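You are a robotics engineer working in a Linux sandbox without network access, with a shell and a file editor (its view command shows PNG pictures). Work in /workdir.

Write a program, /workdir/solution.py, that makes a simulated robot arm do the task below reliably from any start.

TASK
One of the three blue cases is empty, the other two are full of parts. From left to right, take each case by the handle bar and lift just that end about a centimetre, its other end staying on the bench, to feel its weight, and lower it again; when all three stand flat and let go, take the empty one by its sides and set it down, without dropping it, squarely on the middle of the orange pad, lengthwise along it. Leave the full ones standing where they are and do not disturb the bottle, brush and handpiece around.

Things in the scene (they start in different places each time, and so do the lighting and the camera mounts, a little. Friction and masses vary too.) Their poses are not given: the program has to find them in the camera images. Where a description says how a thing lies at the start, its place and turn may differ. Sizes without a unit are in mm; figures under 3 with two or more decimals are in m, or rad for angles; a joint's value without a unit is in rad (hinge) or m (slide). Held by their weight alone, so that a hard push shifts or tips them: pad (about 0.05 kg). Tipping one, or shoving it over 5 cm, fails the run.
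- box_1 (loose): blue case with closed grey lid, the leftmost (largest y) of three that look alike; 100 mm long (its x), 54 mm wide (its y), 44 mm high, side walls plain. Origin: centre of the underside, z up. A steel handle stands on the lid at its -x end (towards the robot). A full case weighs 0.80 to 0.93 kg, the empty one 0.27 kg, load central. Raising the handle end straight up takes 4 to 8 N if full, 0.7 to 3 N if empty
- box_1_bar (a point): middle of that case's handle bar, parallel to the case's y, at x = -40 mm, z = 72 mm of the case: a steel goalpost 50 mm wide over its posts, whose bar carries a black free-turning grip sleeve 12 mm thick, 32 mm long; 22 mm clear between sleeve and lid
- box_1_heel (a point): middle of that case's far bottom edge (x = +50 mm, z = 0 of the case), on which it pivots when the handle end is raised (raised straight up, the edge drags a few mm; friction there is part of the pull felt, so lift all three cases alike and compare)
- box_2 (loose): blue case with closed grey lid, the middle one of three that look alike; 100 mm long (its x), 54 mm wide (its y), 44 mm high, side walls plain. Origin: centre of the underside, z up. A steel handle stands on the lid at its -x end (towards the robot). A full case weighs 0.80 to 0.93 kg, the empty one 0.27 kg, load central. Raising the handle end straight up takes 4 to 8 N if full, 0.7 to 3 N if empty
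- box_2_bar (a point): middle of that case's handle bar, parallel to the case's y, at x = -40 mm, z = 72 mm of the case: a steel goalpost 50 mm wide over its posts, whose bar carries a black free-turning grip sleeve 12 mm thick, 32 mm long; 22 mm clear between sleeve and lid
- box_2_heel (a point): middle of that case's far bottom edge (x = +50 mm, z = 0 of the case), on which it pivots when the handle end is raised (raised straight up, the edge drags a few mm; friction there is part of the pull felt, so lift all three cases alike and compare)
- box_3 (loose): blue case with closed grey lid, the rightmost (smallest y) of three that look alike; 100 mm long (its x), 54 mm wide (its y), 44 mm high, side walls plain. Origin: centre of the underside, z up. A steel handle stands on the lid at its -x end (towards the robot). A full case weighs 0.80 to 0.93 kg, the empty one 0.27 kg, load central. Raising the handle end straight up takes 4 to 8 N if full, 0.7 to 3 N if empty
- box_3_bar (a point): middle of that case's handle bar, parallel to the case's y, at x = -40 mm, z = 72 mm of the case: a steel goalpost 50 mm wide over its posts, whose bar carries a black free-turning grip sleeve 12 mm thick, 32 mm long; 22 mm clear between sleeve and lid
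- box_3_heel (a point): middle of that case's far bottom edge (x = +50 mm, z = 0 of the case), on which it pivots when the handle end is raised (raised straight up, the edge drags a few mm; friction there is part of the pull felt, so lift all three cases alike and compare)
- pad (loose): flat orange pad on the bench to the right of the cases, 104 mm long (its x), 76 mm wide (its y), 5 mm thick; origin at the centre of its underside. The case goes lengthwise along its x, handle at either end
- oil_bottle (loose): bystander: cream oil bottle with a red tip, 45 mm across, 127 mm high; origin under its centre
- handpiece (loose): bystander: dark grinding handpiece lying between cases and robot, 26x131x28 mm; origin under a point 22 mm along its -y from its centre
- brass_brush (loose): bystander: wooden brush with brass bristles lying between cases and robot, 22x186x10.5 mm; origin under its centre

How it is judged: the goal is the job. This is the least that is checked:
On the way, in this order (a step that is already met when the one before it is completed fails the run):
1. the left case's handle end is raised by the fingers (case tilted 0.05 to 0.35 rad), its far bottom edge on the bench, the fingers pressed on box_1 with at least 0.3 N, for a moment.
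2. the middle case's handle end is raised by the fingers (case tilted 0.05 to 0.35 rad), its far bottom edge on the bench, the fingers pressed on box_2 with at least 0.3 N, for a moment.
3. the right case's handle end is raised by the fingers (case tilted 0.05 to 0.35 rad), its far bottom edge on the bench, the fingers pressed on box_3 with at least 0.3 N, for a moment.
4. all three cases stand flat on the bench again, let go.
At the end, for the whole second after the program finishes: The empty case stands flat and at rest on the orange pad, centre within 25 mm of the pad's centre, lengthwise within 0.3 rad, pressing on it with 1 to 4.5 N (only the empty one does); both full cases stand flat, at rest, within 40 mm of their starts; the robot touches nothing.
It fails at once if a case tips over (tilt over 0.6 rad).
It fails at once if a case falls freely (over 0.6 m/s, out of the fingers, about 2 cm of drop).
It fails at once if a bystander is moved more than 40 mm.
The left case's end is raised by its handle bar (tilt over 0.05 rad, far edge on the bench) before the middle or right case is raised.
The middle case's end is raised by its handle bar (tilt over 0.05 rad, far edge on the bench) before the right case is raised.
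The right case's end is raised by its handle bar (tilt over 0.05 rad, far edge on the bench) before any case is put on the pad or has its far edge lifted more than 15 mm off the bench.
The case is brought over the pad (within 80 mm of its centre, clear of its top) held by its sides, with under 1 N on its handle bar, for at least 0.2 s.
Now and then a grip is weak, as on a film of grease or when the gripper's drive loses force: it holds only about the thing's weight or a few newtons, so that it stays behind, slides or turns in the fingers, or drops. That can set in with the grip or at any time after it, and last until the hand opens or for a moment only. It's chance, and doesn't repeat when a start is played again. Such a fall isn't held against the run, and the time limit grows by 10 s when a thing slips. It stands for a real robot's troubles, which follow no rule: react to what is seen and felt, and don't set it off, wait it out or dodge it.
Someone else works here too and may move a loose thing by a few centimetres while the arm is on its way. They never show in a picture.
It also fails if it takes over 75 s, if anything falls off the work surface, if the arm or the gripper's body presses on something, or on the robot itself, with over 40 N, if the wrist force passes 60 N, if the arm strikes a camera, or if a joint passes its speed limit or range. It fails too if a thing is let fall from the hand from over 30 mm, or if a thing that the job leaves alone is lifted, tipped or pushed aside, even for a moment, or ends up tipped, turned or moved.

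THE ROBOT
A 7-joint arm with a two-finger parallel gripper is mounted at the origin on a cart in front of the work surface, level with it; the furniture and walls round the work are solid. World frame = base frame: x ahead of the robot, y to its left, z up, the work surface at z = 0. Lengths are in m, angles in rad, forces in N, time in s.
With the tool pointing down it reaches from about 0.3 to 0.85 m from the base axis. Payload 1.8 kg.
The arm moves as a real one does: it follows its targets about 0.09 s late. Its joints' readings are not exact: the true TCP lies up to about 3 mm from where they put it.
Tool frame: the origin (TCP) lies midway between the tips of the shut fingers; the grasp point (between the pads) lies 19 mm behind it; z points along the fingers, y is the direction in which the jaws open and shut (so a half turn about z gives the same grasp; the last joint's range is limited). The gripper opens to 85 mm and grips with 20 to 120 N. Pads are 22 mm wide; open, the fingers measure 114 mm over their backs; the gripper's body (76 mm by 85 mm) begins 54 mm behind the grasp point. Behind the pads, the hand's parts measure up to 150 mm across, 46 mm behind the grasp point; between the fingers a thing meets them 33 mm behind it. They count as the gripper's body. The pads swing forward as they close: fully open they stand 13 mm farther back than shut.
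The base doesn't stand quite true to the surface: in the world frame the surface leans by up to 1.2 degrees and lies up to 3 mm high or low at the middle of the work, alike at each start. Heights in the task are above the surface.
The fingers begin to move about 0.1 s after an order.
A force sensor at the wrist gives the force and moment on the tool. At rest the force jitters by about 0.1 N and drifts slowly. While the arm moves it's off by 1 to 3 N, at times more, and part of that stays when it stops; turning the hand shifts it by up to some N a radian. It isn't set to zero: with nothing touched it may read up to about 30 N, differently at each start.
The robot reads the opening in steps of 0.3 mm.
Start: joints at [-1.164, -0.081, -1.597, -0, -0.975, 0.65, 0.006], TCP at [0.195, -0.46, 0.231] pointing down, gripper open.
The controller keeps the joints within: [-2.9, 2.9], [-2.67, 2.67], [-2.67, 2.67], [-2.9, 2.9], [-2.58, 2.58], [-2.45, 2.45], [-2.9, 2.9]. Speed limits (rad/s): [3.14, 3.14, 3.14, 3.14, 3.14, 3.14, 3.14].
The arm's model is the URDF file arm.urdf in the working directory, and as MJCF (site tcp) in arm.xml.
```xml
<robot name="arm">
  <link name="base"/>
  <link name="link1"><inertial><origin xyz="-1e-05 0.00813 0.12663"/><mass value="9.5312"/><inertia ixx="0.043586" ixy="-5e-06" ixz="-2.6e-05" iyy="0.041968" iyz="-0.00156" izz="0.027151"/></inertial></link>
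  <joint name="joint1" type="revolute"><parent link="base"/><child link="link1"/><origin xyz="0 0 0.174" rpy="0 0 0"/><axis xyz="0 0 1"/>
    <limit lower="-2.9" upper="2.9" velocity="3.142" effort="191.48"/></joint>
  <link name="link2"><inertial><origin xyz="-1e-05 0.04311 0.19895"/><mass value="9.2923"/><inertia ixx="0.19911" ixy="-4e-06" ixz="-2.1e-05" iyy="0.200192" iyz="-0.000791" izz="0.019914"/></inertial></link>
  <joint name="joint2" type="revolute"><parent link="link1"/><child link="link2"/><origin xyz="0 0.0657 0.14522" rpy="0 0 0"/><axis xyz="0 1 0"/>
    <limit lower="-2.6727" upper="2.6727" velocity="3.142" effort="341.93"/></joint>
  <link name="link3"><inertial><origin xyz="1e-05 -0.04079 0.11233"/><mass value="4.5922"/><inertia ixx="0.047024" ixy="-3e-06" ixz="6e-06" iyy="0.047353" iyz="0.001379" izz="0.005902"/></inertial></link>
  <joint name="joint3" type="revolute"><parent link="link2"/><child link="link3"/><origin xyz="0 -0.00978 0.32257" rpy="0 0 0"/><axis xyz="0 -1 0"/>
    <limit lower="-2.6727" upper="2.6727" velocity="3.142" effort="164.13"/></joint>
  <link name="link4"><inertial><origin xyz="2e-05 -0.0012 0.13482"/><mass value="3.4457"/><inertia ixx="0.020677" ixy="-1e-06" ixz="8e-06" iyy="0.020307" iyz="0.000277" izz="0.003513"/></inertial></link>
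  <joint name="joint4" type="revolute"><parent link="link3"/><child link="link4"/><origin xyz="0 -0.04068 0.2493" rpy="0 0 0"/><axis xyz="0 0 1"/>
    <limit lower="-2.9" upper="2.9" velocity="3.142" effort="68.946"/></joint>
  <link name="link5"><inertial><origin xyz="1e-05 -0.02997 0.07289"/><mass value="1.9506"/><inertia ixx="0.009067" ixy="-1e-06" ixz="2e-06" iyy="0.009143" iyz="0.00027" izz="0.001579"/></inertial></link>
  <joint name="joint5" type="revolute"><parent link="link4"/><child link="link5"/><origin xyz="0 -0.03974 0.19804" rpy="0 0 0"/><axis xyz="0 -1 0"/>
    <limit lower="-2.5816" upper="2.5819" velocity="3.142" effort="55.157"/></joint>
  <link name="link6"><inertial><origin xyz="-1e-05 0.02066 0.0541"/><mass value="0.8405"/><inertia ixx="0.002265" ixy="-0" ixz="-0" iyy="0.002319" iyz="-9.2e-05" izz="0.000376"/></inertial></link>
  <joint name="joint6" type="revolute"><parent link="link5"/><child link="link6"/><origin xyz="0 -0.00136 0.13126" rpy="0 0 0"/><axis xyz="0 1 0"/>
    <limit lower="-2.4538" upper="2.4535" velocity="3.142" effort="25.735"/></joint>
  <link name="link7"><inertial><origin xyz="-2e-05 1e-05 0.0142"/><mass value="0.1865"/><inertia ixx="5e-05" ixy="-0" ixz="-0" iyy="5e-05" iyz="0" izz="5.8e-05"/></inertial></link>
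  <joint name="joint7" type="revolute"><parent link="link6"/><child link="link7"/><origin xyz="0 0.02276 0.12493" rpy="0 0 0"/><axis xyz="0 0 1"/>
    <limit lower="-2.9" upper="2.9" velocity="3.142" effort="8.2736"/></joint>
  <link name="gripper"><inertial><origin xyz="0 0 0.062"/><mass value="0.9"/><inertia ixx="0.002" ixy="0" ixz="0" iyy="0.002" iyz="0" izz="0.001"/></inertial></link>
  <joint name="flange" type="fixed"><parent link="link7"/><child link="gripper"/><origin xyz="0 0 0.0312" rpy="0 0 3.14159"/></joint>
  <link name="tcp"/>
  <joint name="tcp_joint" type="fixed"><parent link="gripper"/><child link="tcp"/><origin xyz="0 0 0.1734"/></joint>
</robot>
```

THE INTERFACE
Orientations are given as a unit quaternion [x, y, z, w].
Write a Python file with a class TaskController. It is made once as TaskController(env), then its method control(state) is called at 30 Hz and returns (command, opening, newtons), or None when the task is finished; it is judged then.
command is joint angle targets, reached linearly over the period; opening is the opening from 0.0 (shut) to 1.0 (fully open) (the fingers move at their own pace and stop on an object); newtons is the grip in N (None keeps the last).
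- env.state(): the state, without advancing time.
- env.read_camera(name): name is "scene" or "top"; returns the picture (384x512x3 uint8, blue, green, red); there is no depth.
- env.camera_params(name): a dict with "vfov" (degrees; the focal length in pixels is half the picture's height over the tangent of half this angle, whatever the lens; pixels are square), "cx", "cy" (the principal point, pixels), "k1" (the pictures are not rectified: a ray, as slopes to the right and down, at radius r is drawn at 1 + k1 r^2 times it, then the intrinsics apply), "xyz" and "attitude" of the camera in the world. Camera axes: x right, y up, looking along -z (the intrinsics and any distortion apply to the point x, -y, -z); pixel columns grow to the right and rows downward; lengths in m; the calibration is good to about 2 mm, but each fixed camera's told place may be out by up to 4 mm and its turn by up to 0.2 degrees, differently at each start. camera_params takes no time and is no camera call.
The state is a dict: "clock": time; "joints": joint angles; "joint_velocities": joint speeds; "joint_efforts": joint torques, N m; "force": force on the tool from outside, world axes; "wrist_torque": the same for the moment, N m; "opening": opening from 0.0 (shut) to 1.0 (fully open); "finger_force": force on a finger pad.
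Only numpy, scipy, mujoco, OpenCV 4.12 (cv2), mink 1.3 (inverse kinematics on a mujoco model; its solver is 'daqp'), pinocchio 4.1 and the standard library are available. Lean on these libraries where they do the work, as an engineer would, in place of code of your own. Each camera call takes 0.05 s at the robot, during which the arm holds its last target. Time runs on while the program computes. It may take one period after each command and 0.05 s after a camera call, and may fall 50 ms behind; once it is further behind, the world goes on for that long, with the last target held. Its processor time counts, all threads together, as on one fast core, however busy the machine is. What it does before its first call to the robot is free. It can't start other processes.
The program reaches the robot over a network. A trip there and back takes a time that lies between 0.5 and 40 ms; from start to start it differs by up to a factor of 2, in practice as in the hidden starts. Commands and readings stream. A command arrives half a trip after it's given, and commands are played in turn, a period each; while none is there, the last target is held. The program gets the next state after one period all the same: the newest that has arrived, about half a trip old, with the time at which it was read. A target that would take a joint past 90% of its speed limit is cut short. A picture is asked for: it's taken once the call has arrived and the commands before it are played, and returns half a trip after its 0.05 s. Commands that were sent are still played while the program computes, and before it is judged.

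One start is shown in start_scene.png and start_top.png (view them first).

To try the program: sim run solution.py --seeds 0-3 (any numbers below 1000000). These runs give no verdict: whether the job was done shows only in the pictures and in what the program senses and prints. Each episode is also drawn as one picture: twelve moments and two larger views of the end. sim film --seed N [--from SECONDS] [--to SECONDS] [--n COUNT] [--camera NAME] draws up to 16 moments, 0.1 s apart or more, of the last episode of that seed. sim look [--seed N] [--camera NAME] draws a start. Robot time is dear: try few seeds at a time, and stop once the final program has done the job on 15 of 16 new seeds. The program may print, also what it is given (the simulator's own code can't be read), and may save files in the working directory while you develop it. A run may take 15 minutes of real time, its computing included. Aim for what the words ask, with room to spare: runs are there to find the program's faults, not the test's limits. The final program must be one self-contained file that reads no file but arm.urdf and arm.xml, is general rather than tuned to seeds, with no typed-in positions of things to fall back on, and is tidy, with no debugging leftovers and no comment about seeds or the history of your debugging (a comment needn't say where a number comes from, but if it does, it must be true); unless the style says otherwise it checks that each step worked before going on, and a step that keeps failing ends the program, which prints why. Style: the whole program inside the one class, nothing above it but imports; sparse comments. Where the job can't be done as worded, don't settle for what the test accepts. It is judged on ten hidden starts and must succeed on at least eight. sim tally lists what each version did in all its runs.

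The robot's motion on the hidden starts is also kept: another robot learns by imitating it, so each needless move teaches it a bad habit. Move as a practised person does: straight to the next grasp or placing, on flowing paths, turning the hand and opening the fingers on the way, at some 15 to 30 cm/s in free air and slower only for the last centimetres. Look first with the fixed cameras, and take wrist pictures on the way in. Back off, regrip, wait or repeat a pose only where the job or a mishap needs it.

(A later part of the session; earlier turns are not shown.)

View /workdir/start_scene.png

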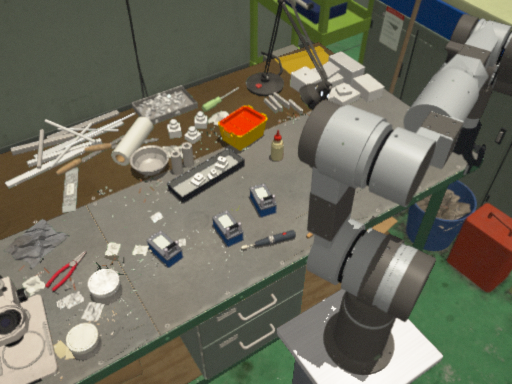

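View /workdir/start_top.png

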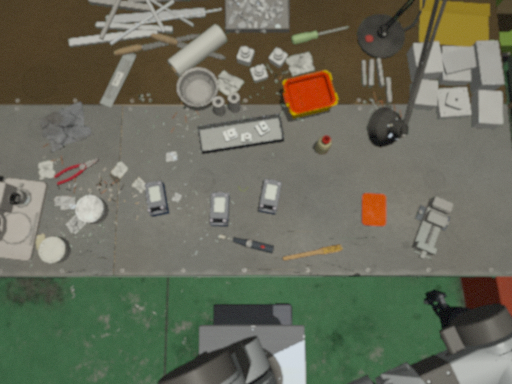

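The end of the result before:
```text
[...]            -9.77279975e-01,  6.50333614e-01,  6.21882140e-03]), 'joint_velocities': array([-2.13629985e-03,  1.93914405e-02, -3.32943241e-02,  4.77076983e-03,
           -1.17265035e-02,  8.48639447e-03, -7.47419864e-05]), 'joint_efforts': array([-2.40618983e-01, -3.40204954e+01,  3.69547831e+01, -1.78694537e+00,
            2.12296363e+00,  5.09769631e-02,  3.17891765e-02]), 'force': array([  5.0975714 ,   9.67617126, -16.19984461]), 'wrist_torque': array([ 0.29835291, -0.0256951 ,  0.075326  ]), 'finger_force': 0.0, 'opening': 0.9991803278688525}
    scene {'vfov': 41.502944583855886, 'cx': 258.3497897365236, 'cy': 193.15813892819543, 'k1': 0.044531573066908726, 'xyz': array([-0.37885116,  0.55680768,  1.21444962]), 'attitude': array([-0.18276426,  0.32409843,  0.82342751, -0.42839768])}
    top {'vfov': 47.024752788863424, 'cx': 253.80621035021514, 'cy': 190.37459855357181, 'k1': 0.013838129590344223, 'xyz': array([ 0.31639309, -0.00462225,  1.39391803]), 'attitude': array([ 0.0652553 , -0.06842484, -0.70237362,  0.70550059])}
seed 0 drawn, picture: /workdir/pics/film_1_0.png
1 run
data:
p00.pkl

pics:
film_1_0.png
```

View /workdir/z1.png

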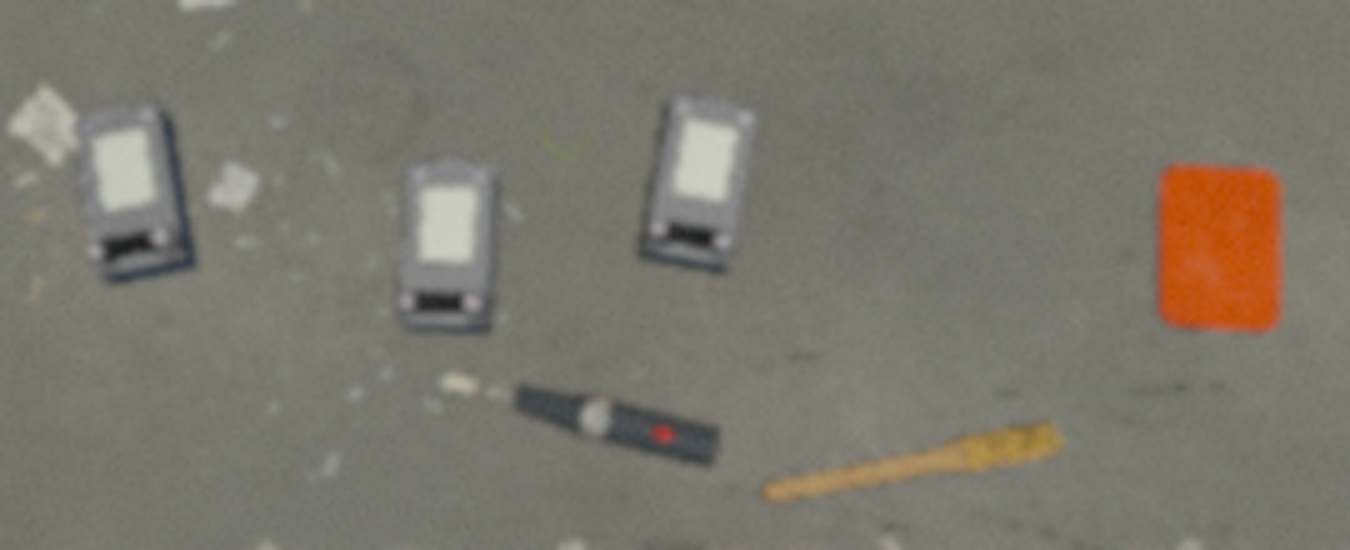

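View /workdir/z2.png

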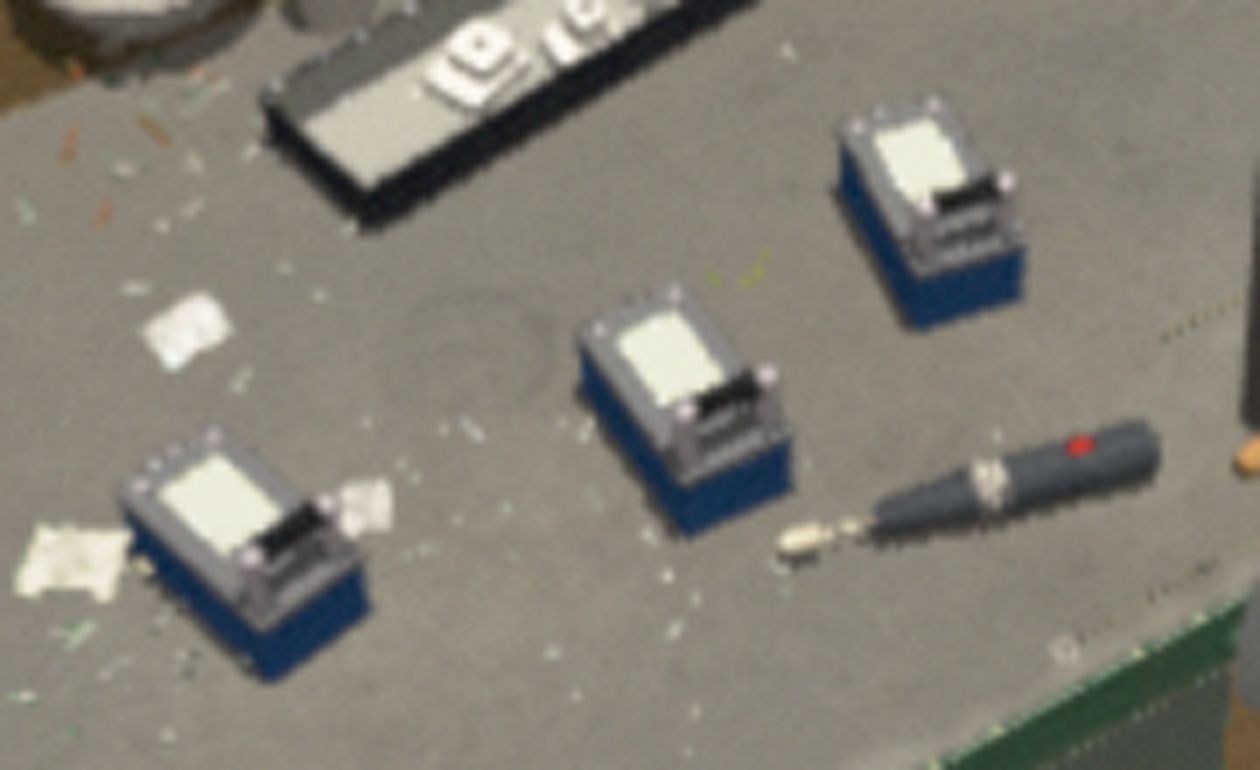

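```bash
cd /workdir; for s in 1 2 3 4 5 6; do sim look --seed $s --camera top;  done; sim look --seed 1; ls pics; sim tally
```

View /workdir/pics/film_1_0.png

```text
picture: /workdir/pics/look_1.png
picture: /workdir/pics/look_2.png
picture: /workdir/pics/look_3.png
picture: /workdir/pics/look_4.png
picture: /workdir/pics/look_5.png
picture: /workdir/pics/look_6.png
picture: /workdir/pics/look_7.png
film_1_0.png
look_1.png
look_2.png
look_3.png
look_4.png
look_5.png
look_6.png
look_7.png
version 1, probe.py: 1 runs, on seeds 0; peak wrist force 1 N, highest fall 0 mm, largest shift of a thing to be left alone 0 mm
The program as it stands hasn't run.
```

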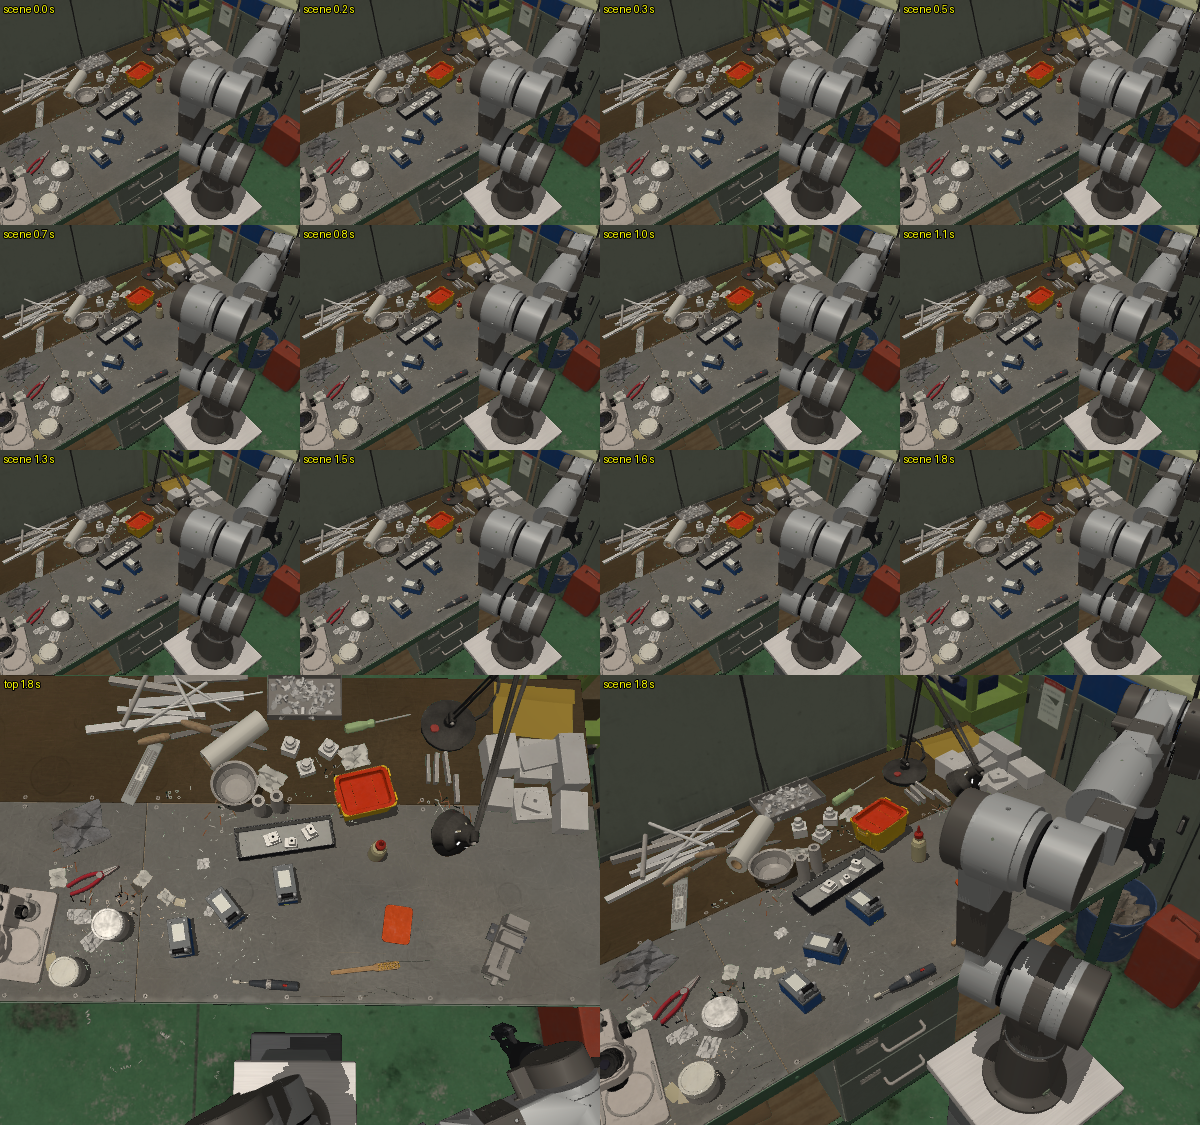

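```bash
cd /workdir; python -c "
import cv2,numpy as np
I=[cv2.imread('pics/look_%d.png'%i) for i in range(1,8)]
print([i.shape for i in I])
I=[cv2.resize(i,(640,480)) for i in I[:6]]
cv2.imwrite('z1.png',np.vstack([np.hstack(I[:3]),np.hstack(I[3:])]))"
```

View /workdir/z1.png

View /workdir/pics/look_7.png

```text
[(384, 512, 3), (384, 512, 3), (384, 512, 3), (384, 512, 3), (384, 512, 3), (384, 512, 3), (384, 512, 3)]
```

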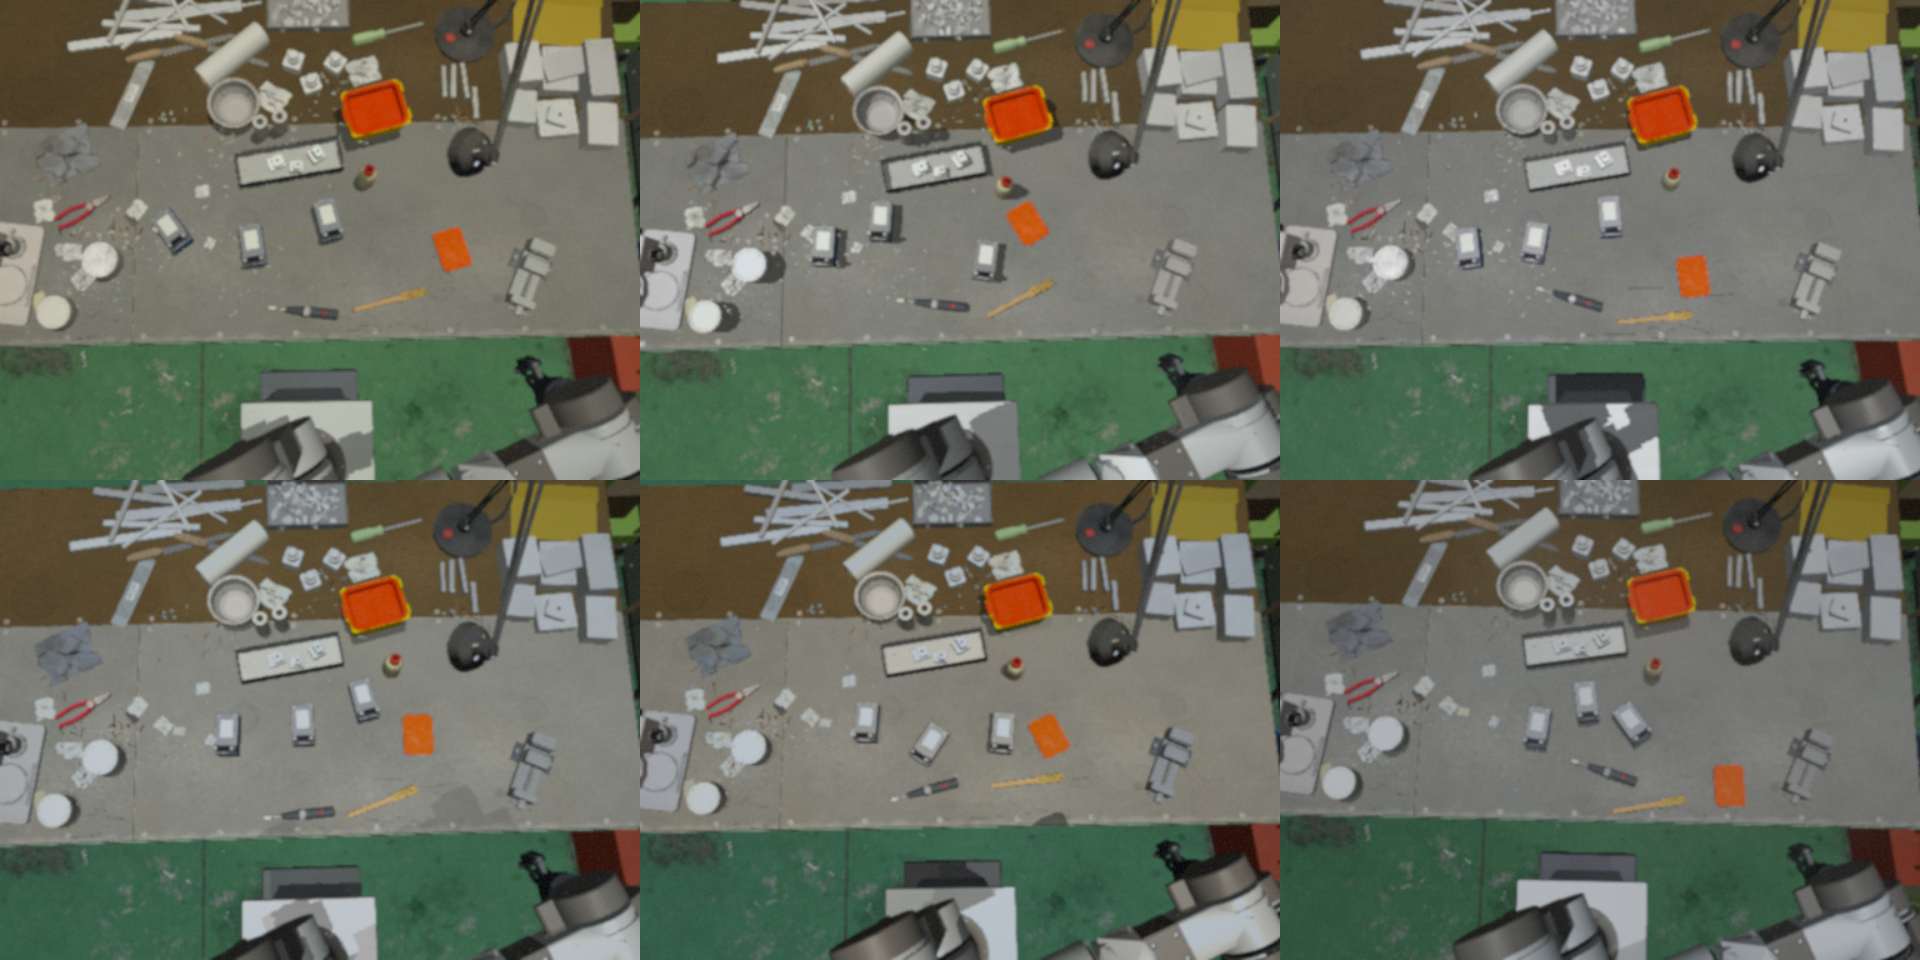

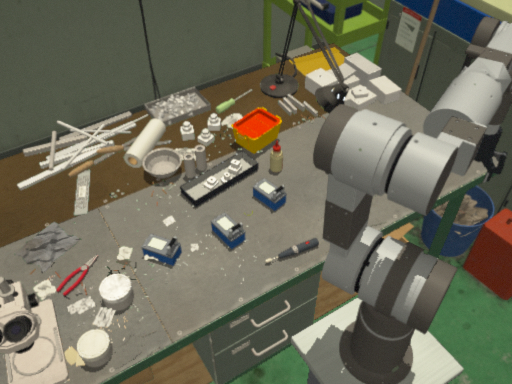

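```bash
cd /workdir; cat > probe.py <<'E'
import numpy as np, pickle, glob
class TaskController:
    def __init__(s, env):
        s.env=env
    def control(s, st):
        d={}
        for c in ('scene','top'):
            t=s.env.state()['clock']
            d[c]=([s.env.read_camera(c)], s.env.camera_params(c))
            print(c, round(s.env.state()['clock']-t,3), end=' ')
        pickle.dump(d,open('/workdir/data/p%02d.pkl'%len(glob.glob('/workdir/data/p*.pkl')),'wb'))
        return None
E
for s in 1 2 3 4 5 6 7; do sim run probe.py --seeds $s | grep -v drawn; done; ls data
cat > show.py <<'E'
import pickle,glob,cv2,numpy as np
rows=[]
for f in sorted(glob.glob('data/p*.pkl')):
    d=pickle.load(open(f,'rb'))
    rows.append(cv2.resize(d['scene'][0][0][150:290,120:330],None,fx=3,fy=3,interpolation=cv2.INTER_CUBIC))
    print({c:(np.round(d[c][1]['xyz'],3),round(d[c][1]['vfov'],2),round(d[c][1]['k1'],3)) for c in d})
rows.append(rows[0]*0)
cv2.imwrite('z1.png',np.vstack([np.hstack(rows[i:i+3]) for i in (0,3,6)]))
E
python show.py
```

View /workdir/z1.png

```text
seed 1: ran (1.42 s)
  peaks (forces smoothed over 0.04 s; joint_speed as a share of its limit): {'wrist_N': 0.87, 'joint_speed': 0.01}
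  printed:
    scene 0.058 top 0.067 
1 run
seed 2: ran (1.42 s)
  peaks (forces smoothed over 0.04 s; joint_speed as a share of its limit): {'wrist_N': 0.87, 'joint_speed': 0.01}
  printed:
    scene 0.058 top 0.058 
1 run
seed 3: ran (1.42 s)
  peaks (forces smoothed over 0.04 s; joint_speed as a share of its limit): {'wrist_N': 0.87, 'joint_speed': 0.01}
  printed:
    scene 0.058 top 0.058 
1 run
seed 4: ran (1.42 s)
  peaks (forces smoothed over 0.04 s; joint_speed as a share of its limit): {'wrist_N': 0.87, 'joint_speed': 0.01}
  printed:
    scene 0.058 top 0.058 
1 run
seed 5: ran (1.42 s)
  peaks (forces smoothed over 0.04 s; joint_speed as a share of its limit): {'wrist_N': 0.87, 'joint_speed': 0.01}
  printed:
    scene 0.058 top 0.058 
1 run
seed 6: ran (1.42 s)
  peaks (forces smoothed over 0.04 s; joint_speed as a share of its limit): {'wrist_N': 0.87, 'joint_speed': 0.01}
  printed:
    scene 0.058 top 0.058 
1 run
seed 7: ran (1.42 s)
  peaks (forces smoothed over 0.04 s; joint_speed as a share of its limit): {'wrist_N': 0.87, 'joint_speed': 0.01}
  printed:
    scene 0.058 top 0.058 
1 run
p00.pkl
p01.pkl
p02.pkl
p03.pkl
p04.pkl
p05.pkl
p06.pkl
p07.pkl
{'scene': (array([-0.379,  0.557,  1.214]), 41.5, 0.045), 'top': (array([ 0.316, -0.005,  1.394]), 47.02, 0.014)}
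{'scene': (array([-0.364,  0.575,  1.219]), 41.5, 0.045), 'top': (array([ 0.319, -0.016,  1.391]), 47.02, 0.014)}
{'scene': (array([-0.383,  0.555,  1.225]), 41.5, 0.045), 'top': (array([ 0.303, -0.023,  1.418]), 47.02, 0.014)}
{'scene': (array([-0.374,  0.566,  1.229]), 41.5, 0.045), 'top': (array([ 0.318, -0.023,  1.413]), 47.02, 0.014)}
{'scene': (array([-0.368,  0.578,  1.239]), 41.5, 0.045), 'top': (array([ 0.32 , -0.018,  1.389]), 47.02, 0.014)}
{'scene': (array([-0.373,  0.583,  1.217]), 41.5, 0.045), 'top': (array([ 0.294, -0.017,  1.418]), 47.02, 0.014)}
{'scene': (array([-0.362,  0.583,  1.24 ]), 41.5, 0.045), 'top': (array([ 0.303, -0.036,  1.417]), 47.02, 0.014)}
{'scene': (array([-0.392,  0.562,  1.213]), 41.5, 0.045), 'top': (array([ 0.321, -0.006,  1.387]), 47.02, 0.014)}
```

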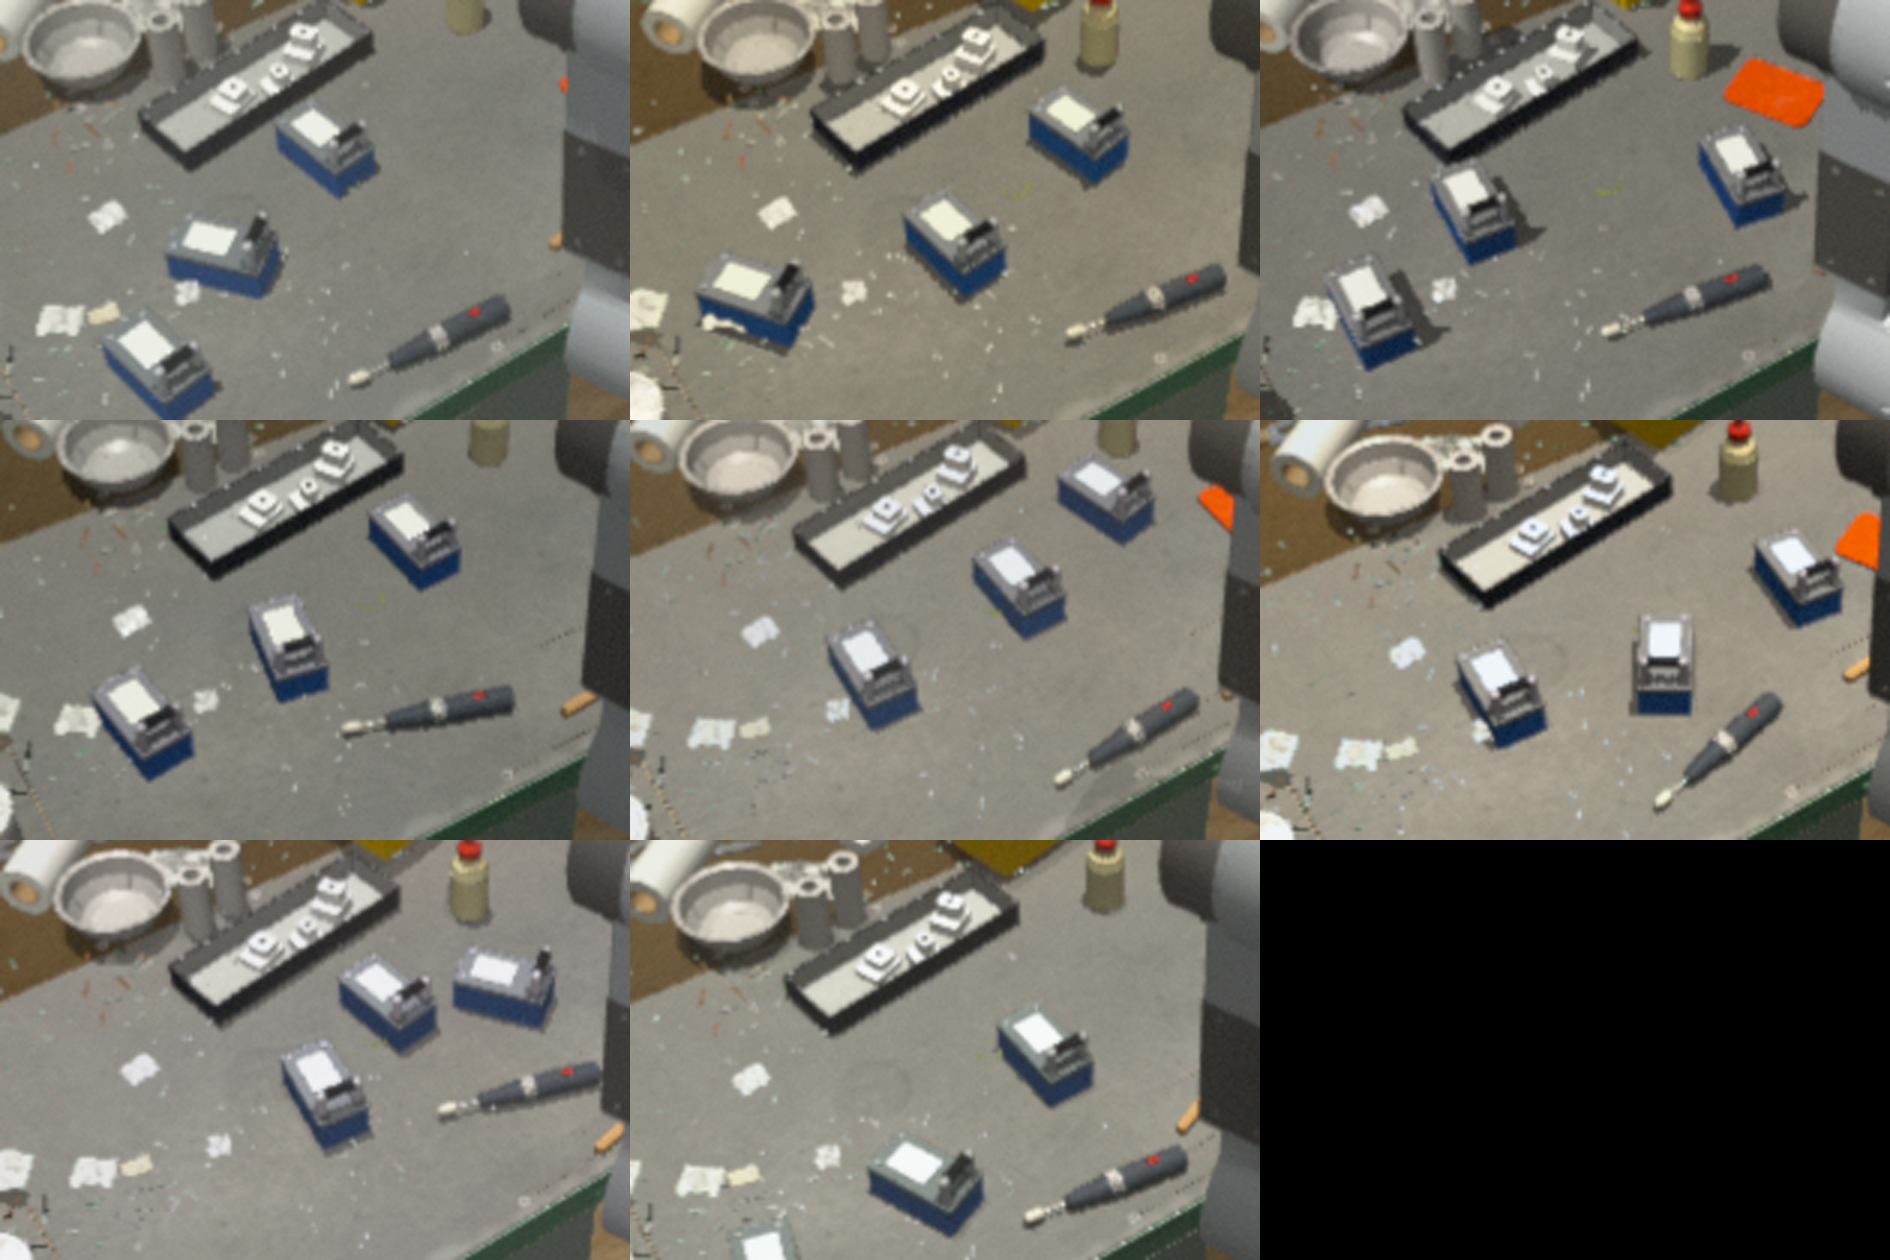

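```bash
cd /workdir; cat > vis0.py <<'E'
import pickle,glob,cv2,numpy as np
from scipy.spatial.transform import Rotation as Rot
from scipy.optimize import minimize
from scipy.ndimage import map_coordinates
class Cam:
    def __init__(s,p):
        s.R=Rot.from_quat(p['attitude']).as_matrix()*[1,-1,-1]; s.t=p['xyz']; s.f=192/np.tan(np.radians(p['vfov'])/2); s.c=np.array([p['cx'],p['cy']]); s.k=p['k1']
    def proj(s,P):
        q=(P-s.t)@s.R; u=q[...,:2]/q[...,2:]
        return s.c+s.f*u*(1+s.k*(u*u).sum(-1,keepdims=True))
    def ray(s,uv):
        d=(np.array(uv)-s.c)/s.f;u=d
        for _ in range(4):u=d/(1+s.k*u@u)
        return s.R@np.r_[u,1]
    def back(s,uv,z):
        r=s.ray(uv);return s.t+r*(z-s.t[2])/r[2]
def chans(im):
    f=im.astype(np.float32);l=f.mean(2);m=np.median(l[170:260,150:300])
    C=[np.clip((f[...,0]-f[...,2])/m,0.1,1),np.clip(l/m-1,0.15,1),np.clip(1-l/m,0.1,1)]
    out=[]
    for c in C:
        c=cv2.GaussianBlur(c,(0,0),0.8); out.append(np.gradient(c)[::-1])
    return out
def polys(g,eye):
    x0,x1,w,h,L,W=g
    P=[(1,np.array([[x0,-w,.044],[x1,-w,.044],[x1,w,.044],[x0,w,.044]]))]
    c=[(-L,-W),(L,-W),(L,W),(-L,W)]
    for i in range(4):
        a,b=c[i],c[(i+1)%4]
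        P.append((0,np.array([[*a,0],[*b,0],[*b,h],[*a,h]])))
    v=eye-[-.04,0,.072]; n=np.array([v[2],0,-v[0]]);n*=.006/np.linalg.norm(n); y=np.array([0,.016,0]);o=np.array([-.04,0,.072])
    P.append((2,np.array([o-n-y,o+n-y,o+n+y,o-n+y])))
    return P
def score(cam,G,p,g,parts=False):
    R=Rot.from_euler('z',p[3]).as_matrix(); S=np.zeros(3)
    for ch,P in polys(g,(cam.t-p[:3])@R):
        u=cam.proj(P@R.T+p[:3]); e=np.roll(u,-1,0)-u
        if (u[:,0]*e[:,1]-u[:,1]*e[:,0]).sum()>0: continue
        t=(np.arange(10)+.5)/10; m=(u[:,None]+t[:,None]*e[:,None]).reshape(-1,2); ee=np.repeat(e,10,0)/10
        gx,gy=[map_coordinates(a,m.T[::-1],order=1) for a in G[ch]]
        S[ch]+=(gx*ee[:,1]-gy*ee[:,0]).sum()
    return S if parts else S.sum()
if __name__=='__main__':
    g=np.array([-.014,.034,.017,.037,.05,.027]); items=[]
    for f in sorted(glob.glob('data/p*.pkl')):
        d=pickle.load(open(f,'rb')); cams={c:Cam(d[c][1]) for c in d}; G={c:chans(d[c][0][0]) for c in d}
        im=d['scene'][0][0].astype(int); m=((im[...,0]-im[...,2])>30).astype(np.uint8)
        n,lab,st,ce=cv2.connectedComponentsWithStats(cv2.dilate(m,np.ones((3,3))))
        for i in range(1,n):
            P=cams['scene'].back(ce[i],.02)
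            if st[i,4]>60 and .3<P[0]<.8 and abs(P[1])<.5:
                best=max(((sum(score(cams[c],G[c],p,g) for c in d),tuple(p)) for p in [np.array([P[0]+a,P[1]+b,0,y]) for a in np.arange(.01,.055,.007) for b in np.arange(-.035,.01,.007) for y in np.arange(-.6,.7,.3)]))
                items.append([f,cams,G,{c:np.array(best[1]) for c in d}])
    def refit():
        for f,cams,G,ps in items:
            for c in ps:
                p=ps[c]; sc=np.array([.003,.003,.1])
                mk=lambda v:p+np.insert(v*sc,2,0)
                r=minimize(lambda v:-score(cams[c],G[c],mk(v),g),np.zeros(3),method='Nelder-Mead',options=dict(initial_simplex=np.vstack([np.zeros(3),np.eye(3)]),xatol=.02,fatol=.01)); ps[c]=mk(r.x)
    for it in range(4):
        refit()
        r=minimize(lambda v:-sum(score(cams[c],G[c],ps[c],np.r_[v/1e3,g[4:]]) for f,cams,G,ps in items for c in ps),g[:4]*1e3,method='Powell',options=dict(xtol=.05,ftol=1e-3,maxiter=1)); g[:4]=r.x/1e3; print(g,r.fun)
    refit()
    T=[]
    for f,cams,G,ps in items:
        a,b=ps['scene'],ps['top']
        A=[];B=[]
        for c in ps:
            r=ps[c][:3]+[0,0,.04]-cams[c].t;r/=np.linalg.norm(r);M=np.eye(3)-np.outer(r,r);A.append(M);B.append(M@cams[c].t)
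        X=np.linalg.solve(sum(A),sum(B))-[0,0,.04];T.append(X)
        print(f[5:8],b.round(3),((a-b)*1e3).round(1),(X*1e3).round(1),[score(cams[c],G[c],ps[c],g,1).round(1) for c in ps])
    T=np.array(T);print(np.linalg.lstsq(np.c_[np.ones(len(T)),T[:,0]-.5,T[:,1]],T[:,2],rcond=None)[0])
    tiles=[]
    for f,cams,G,ps in items[:12]:
        d=pickle.load(open(f,'rb'))
        for c in ps:
            p=ps[c];R=Rot.from_euler('z',p[3]).as_matrix();o=cams[c].proj(p[:3]+[0,0,.03]).astype(int)-24
            t=cv2.resize(d[c][0][0][o[1]:o[1]+48,o[0]:o[0]+48],None,fx=6,fy=6,interpolation=cv2.INTER_CUBIC)
            for ch,P in polys(g,(cams[c].t-p[:3])@R):
                u=cams[c].proj(P@R.T+p[:3]);e=np.roll(u,-1,0)-u
                if (u[:,0]*e[:,1]-u[:,1]*e[:,0]).sum()<0: cv2.polylines(t,[((u-o+.5)*6).astype(np.int32)],True,(0,0,255))
            tiles.append(t)
    cv2.imwrite('z1.png',np.vstack([np.hstack(tiles[i:i+6]) for i in range(0,24,6)]))
E
time python vis0.py
```

View /workdir/z1.png

```text
[-0.01143365  0.035       0.01638197  0.03016001  0.05        0.027     ] -720.4373828512773
[-0.0113666   0.036       0.01653046  0.03116001  0.05        0.027     ] -731.9862471682075
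[-0.01098464  0.03616439  0.01653271  0.03216001  0.05        0.027     ] -734.5627046283848
[-0.01091444  0.03654636  0.0165337   0.03254198  0.05        0.027     ] -735.8466189927522
p00 [0.62  0.03  0.    0.158] [-7.4 -1.7  0.   6. ] [619.9  27.9  -5.5] [array([9.7, 9.3, 3.1]), array([0.8, 7.8, 3.5])]
p00 [0.555 0.192 0.    0.67 ] [-7.3 -1.9  0.   5.1] [553.9 190.7  -5.4] [array([10. , 10.4,  2.9]), array([1.4, 8.5, 2.9])]
p00 [0.473 0.309 0.    0.167] [-7.2 -1.3  0.  -5.5] [472.2 308.6  -6.2] [array([10.9, 11.7,  3.9]), array([2.7, 8.4, 3.6])]
p01 [ 0.59  -0.058  0.     0.234] [ 7.  -3.4  0.   8.6] [589.1 -57.    9.4] [array([11.8,  8.7,  3.7]), array([0.1, 7.5, 3.3])]
p01 [0.53  0.133 0.    0.149] [ 6.3 -3.5  0.  -7.3] [529.  132.1   9. ] [array([12.2,  9.6,  4.5]), array([0. , 7.5, 3.4])]
p01 [0.573 0.334 0.    0.619] [ 6.1 -3.6  0.  10.1] [571.1 332.5   9. ] [array([10.4, 10.3,  4. ]), array([1. , 7.5, 3.6])]
p02 [ 0.502 -0.09   0.    -0.163] [ -4.9   5.4   0.  -11. ] [504.2 -90.4  -9.4] [array([12.6, 10.4,  3.8]), array([0. , 7.6, 3.4])]
p02 [ 0.61   0.175  0.    -0.09 ] [-3.1  3.7  0.   9.6] [611.9 176.2  -6.3] [array([ 9.8, 10.6,  3.9]), array([0. , 7.3, 3.4])]
p02 [ 0.55   0.319  0.    -0.078] [-4.3  3.8  0.  28.8] [551.5 321.2  -7.7] [array([ 6.2, 12.1,  4.6]), array([0.7, 7.2, 3.2])]
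p03 [ 0.613 -0.053  0.     0.072] [ 8.  -0.1  0.  13.1] [613.4 -50.5   7.6] [array([9.9, 9.4, 3.3]), array([0.2, 6. , 3.2])]
p03 [ 0.55   0.139  0.    -0.175] [ 6.9  0.9  0.  15.8] [550.3 139.9   5.8] [array([7.3, 9.9, 3.3]), array([0. , 6.1, 2.6])]
p03 [0.537 0.307 0.    0.116] [6.5 1.2 0.  4.2] [537.5 307.2   5.3] [array([ 9.3, 11.1,  4. ]), array([1.4, 6.3, 3.4])]
p04 [ 0.627 -0.151  0.     0.216] [ 8.9 -2.4  0.  40.5] [ 626.  -148.2   10.3] [array([4.7, 7. , 2.8]), array([0.1, 4.8, 3.5])]
p04 [ 0.568  0.005  0.    -0.003] [ 5.8 -1.6  0.  27.1] [567.5   5.7   6.8] [array([5.1, 7.5, 3.1]), array([0. , 4.9, 3.6])]
p04 [ 0.549  0.194  0.    -0.053] [ 4.3 -0.5  0.  10.7] [549.2 194.1   4.5] [array([4.6, 8. , 3.4]), array([0.1, 4.9, 3.6])]
p05 [ 0.528 -0.139  0.    -0.102] [  8.8  -1.7   0.  -14.2] [ 528.1 -136.4    9.5] [array([6.6, 6.7, 3.4]), array([-0. ,  4.7,  3.4])]
p05 [0.581 0.206 0.    0.012] [-11.9   2.2   0.  -82.2] [582.3 205.8 -13.1] [array([4.9, 7.3, 3.7]), array([-0. ,  1.9, -0.2])]
p05 [ 0.504  0.049  0.    -0.593] [ 6.4 -0.1  0.   0.2] [504.1  49.8   6.1] [array([3.6, 6.5, 3.9]), array([-0. ,  4.7,  3.4])]
p05 [ 0.562  0.208  0.    -0.08 ] [ 7.1 -0.3  0.   8.7] [562.5 208.9   6.9] [array([4.9, 7.3, 3.7]), array([-0. ,  4.9,  3.7])]
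p06 [ 0.597 -0.002  0.     0.139] [ 7.7 -0.6  0.  17.2] [ 5.974e+02 -1.000e-01  7.400e+00] [array([5.3, 7.3, 3.4]), array([0. , 4.1, 2.3])]
p06 [ 0.544 -0.121  0.     0.637] [ 7.1 -0.4  0.  14.2] [ 544.5 -118.9    6.8] [array([5.5, 7.3, 2.6]), array([0. , 4.2, 2.3])]
p06 [ 0.527  0.122  0.    -0.129] [ 6.9 -0.3  0.  16.2] [527.8 122.5   6.6] [array([4.6, 7.8, 3.7]), array([-0. ,  4.3,  2.4])]
p07 [ 0.528 -0.009  0.     0.037] [-4.3 -1.   0.   8.3] [527.3 -10.1  -3.4] [array([4.2, 8.2, 3.1]), array([0. , 7. , 3.4])]
p07 [0.45  0.179 0.    0.423] [-4.  -0.2  0.   2. ] [449.5 178.3  -3.8] [array([4.9, 9.4, 3.2]), array([0. , 7.3, 3.5])]
p07 [ 0.432  0.354  0.    -0.252] [-4.5 -0.2  0.   8.4] [431.1 354.5  -4.3] [array([2.5, 9.5, 4.3]), array([2.1, 7.5, 4.2])]
[ 0.00243545  0.01945095 -0.01456848]

real	0m10.220s
user	0m10.288s
sys	0m0.194s
```

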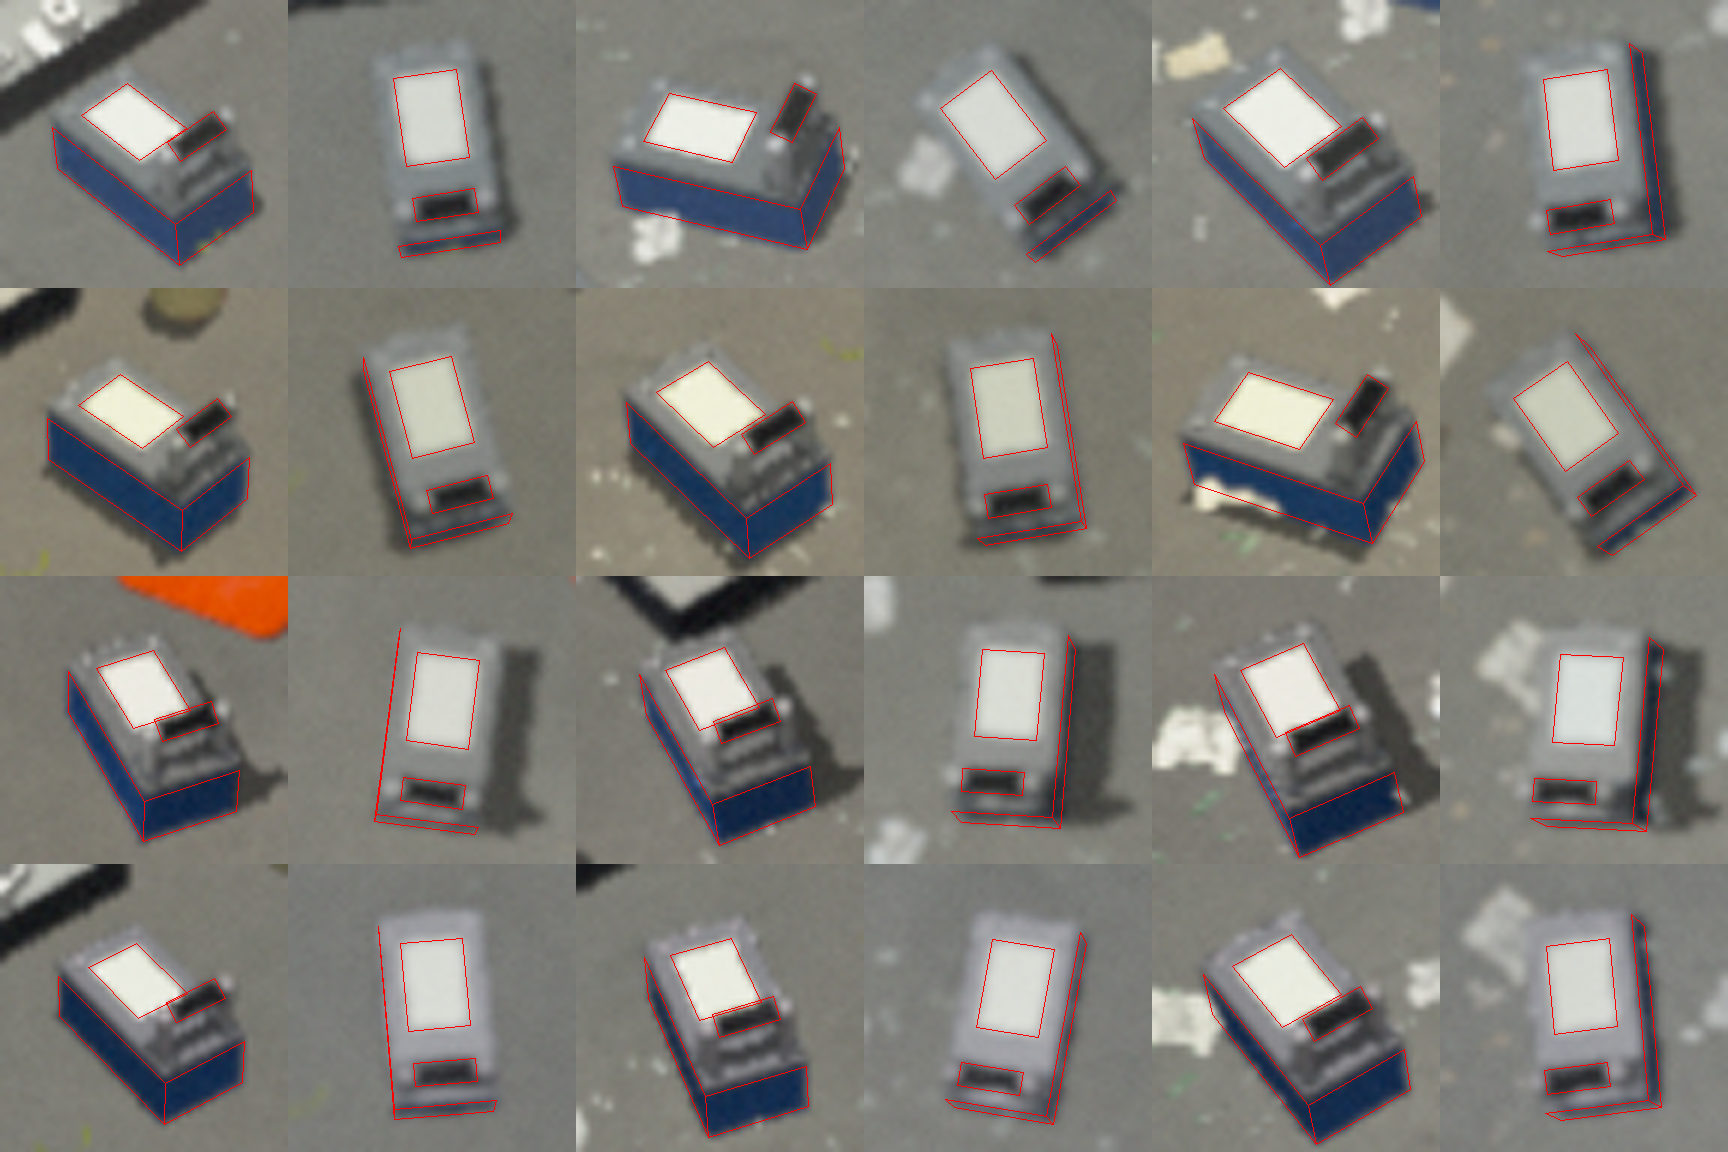

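```bash
cd /workdir; cat > lamp.py <<'E'
from vis0 import *
tiles=[]
for f in sorted(glob.glob('data/p*.pkl')):
    d=pickle.load(open(f,'rb')); cams={c:Cam(d[c][1]) for c in d}
    im=d['top'][0][0].astype(int); m=((im[...,2]-im[...,1]>55)&(im[...,2]-im[...,0]>55)).astype(np.uint8)
    n,lab,st,ce=cv2.connectedComponentsWithStats(m)
    print(f,[(st[i,4],cams['top'].back(ce[i],0.0 if st[i,4]>200 else .115)[:2].round(3).tolist(),im[lab==i].mean(0).round().tolist()) for i in range(1,n) if st[i,4]>8 and 110<ce[i][1]<270 and 250<ce[i][0]<430])
d=pickle.load(open('data/p02.pkl','rb')); cams={c:Cam(d[c][1]) for c in d}
for z in np.arange(.1,.5,.05):
    P=cams['top'].back((375,124),z);print(P.round(3),cams['scene'].proj(P).round())
cv2.imwrite('z1.png',np.hstack([cv2.resize(d['top'][0][0][60:220,280:440],None,fx=5,fy=5,interpolation=cv2.INTER_CUBIC),cv2.resize(d['scene'][0][0][30:190,240:400],None,fx=5,fy=5,interpolation=cv2.INTER_CUBIC)]))
E
python lamp.py
```

View /workdir/z1.png

```text
data/p00.pkl [(np.int32(53), [0.709, -0.219], [45.0, 56.0, 140.0]), (np.int32(779), [0.516, -0.279], [32.0, 90.0, 194.0])]
data/p01.pkl [(np.int32(53), [0.696, -0.156], [38.0, 51.0, 131.0]), (np.int32(778), [0.516, -0.372], [24.0, 87.0, 194.0])]
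data/p02.pkl [(np.int32(45), [0.684, -0.144], [42.0, 54.0, 139.0]), (np.int32(737), [0.601, -0.207], [28.0, 90.0, 197.0])]
data/p03.pkl [(np.int32(49), [0.703, -0.209], [43.0, 53.0, 136.0]), (np.int32(776), [0.462, -0.265], [33.0, 91.0, 196.0])]
data/p04.pkl [(np.int32(47), [0.707, -0.223], [42.0, 55.0, 141.0]), (np.int32(753), [0.539, -0.288], [31.0, 97.0, 192.0])]
data/p05.pkl [(np.int32(49), [0.69, -0.173], [38.0, 52.0, 136.0]), (np.int32(723), [0.525, -0.262], [28.0, 94.0, 188.0])]
data/p06.pkl [(np.int32(39), [0.68, -0.169], [49.0, 57.0, 127.0]), (np.int32(768), [0.395, -0.371], [44.0, 87.0, 174.0])]
data/p07.pkl [(np.int32(50), [0.706, -0.207], [32.0, 42.0, 120.0]), (np.int32(748), [0.591, -0.41], [23.0, 81.0, 183.0])]
[ 0.747 -0.406  0.1  ] [315. 114.]
[ 0.73  -0.392  0.15 ] [316. 107.]
[ 0.713 -0.377  0.2  ] [317.  99.]
[ 0.696 -0.362  0.25 ] [318.  90.]
[ 0.68  -0.348  0.3  ] [318.  81.]
[ 0.663 -0.333  0.35 ] [319.  71.]
[ 0.646 -0.319  0.4  ] [320.  61.]
[ 0.629 -0.304  0.45 ] [321.  50.]
```

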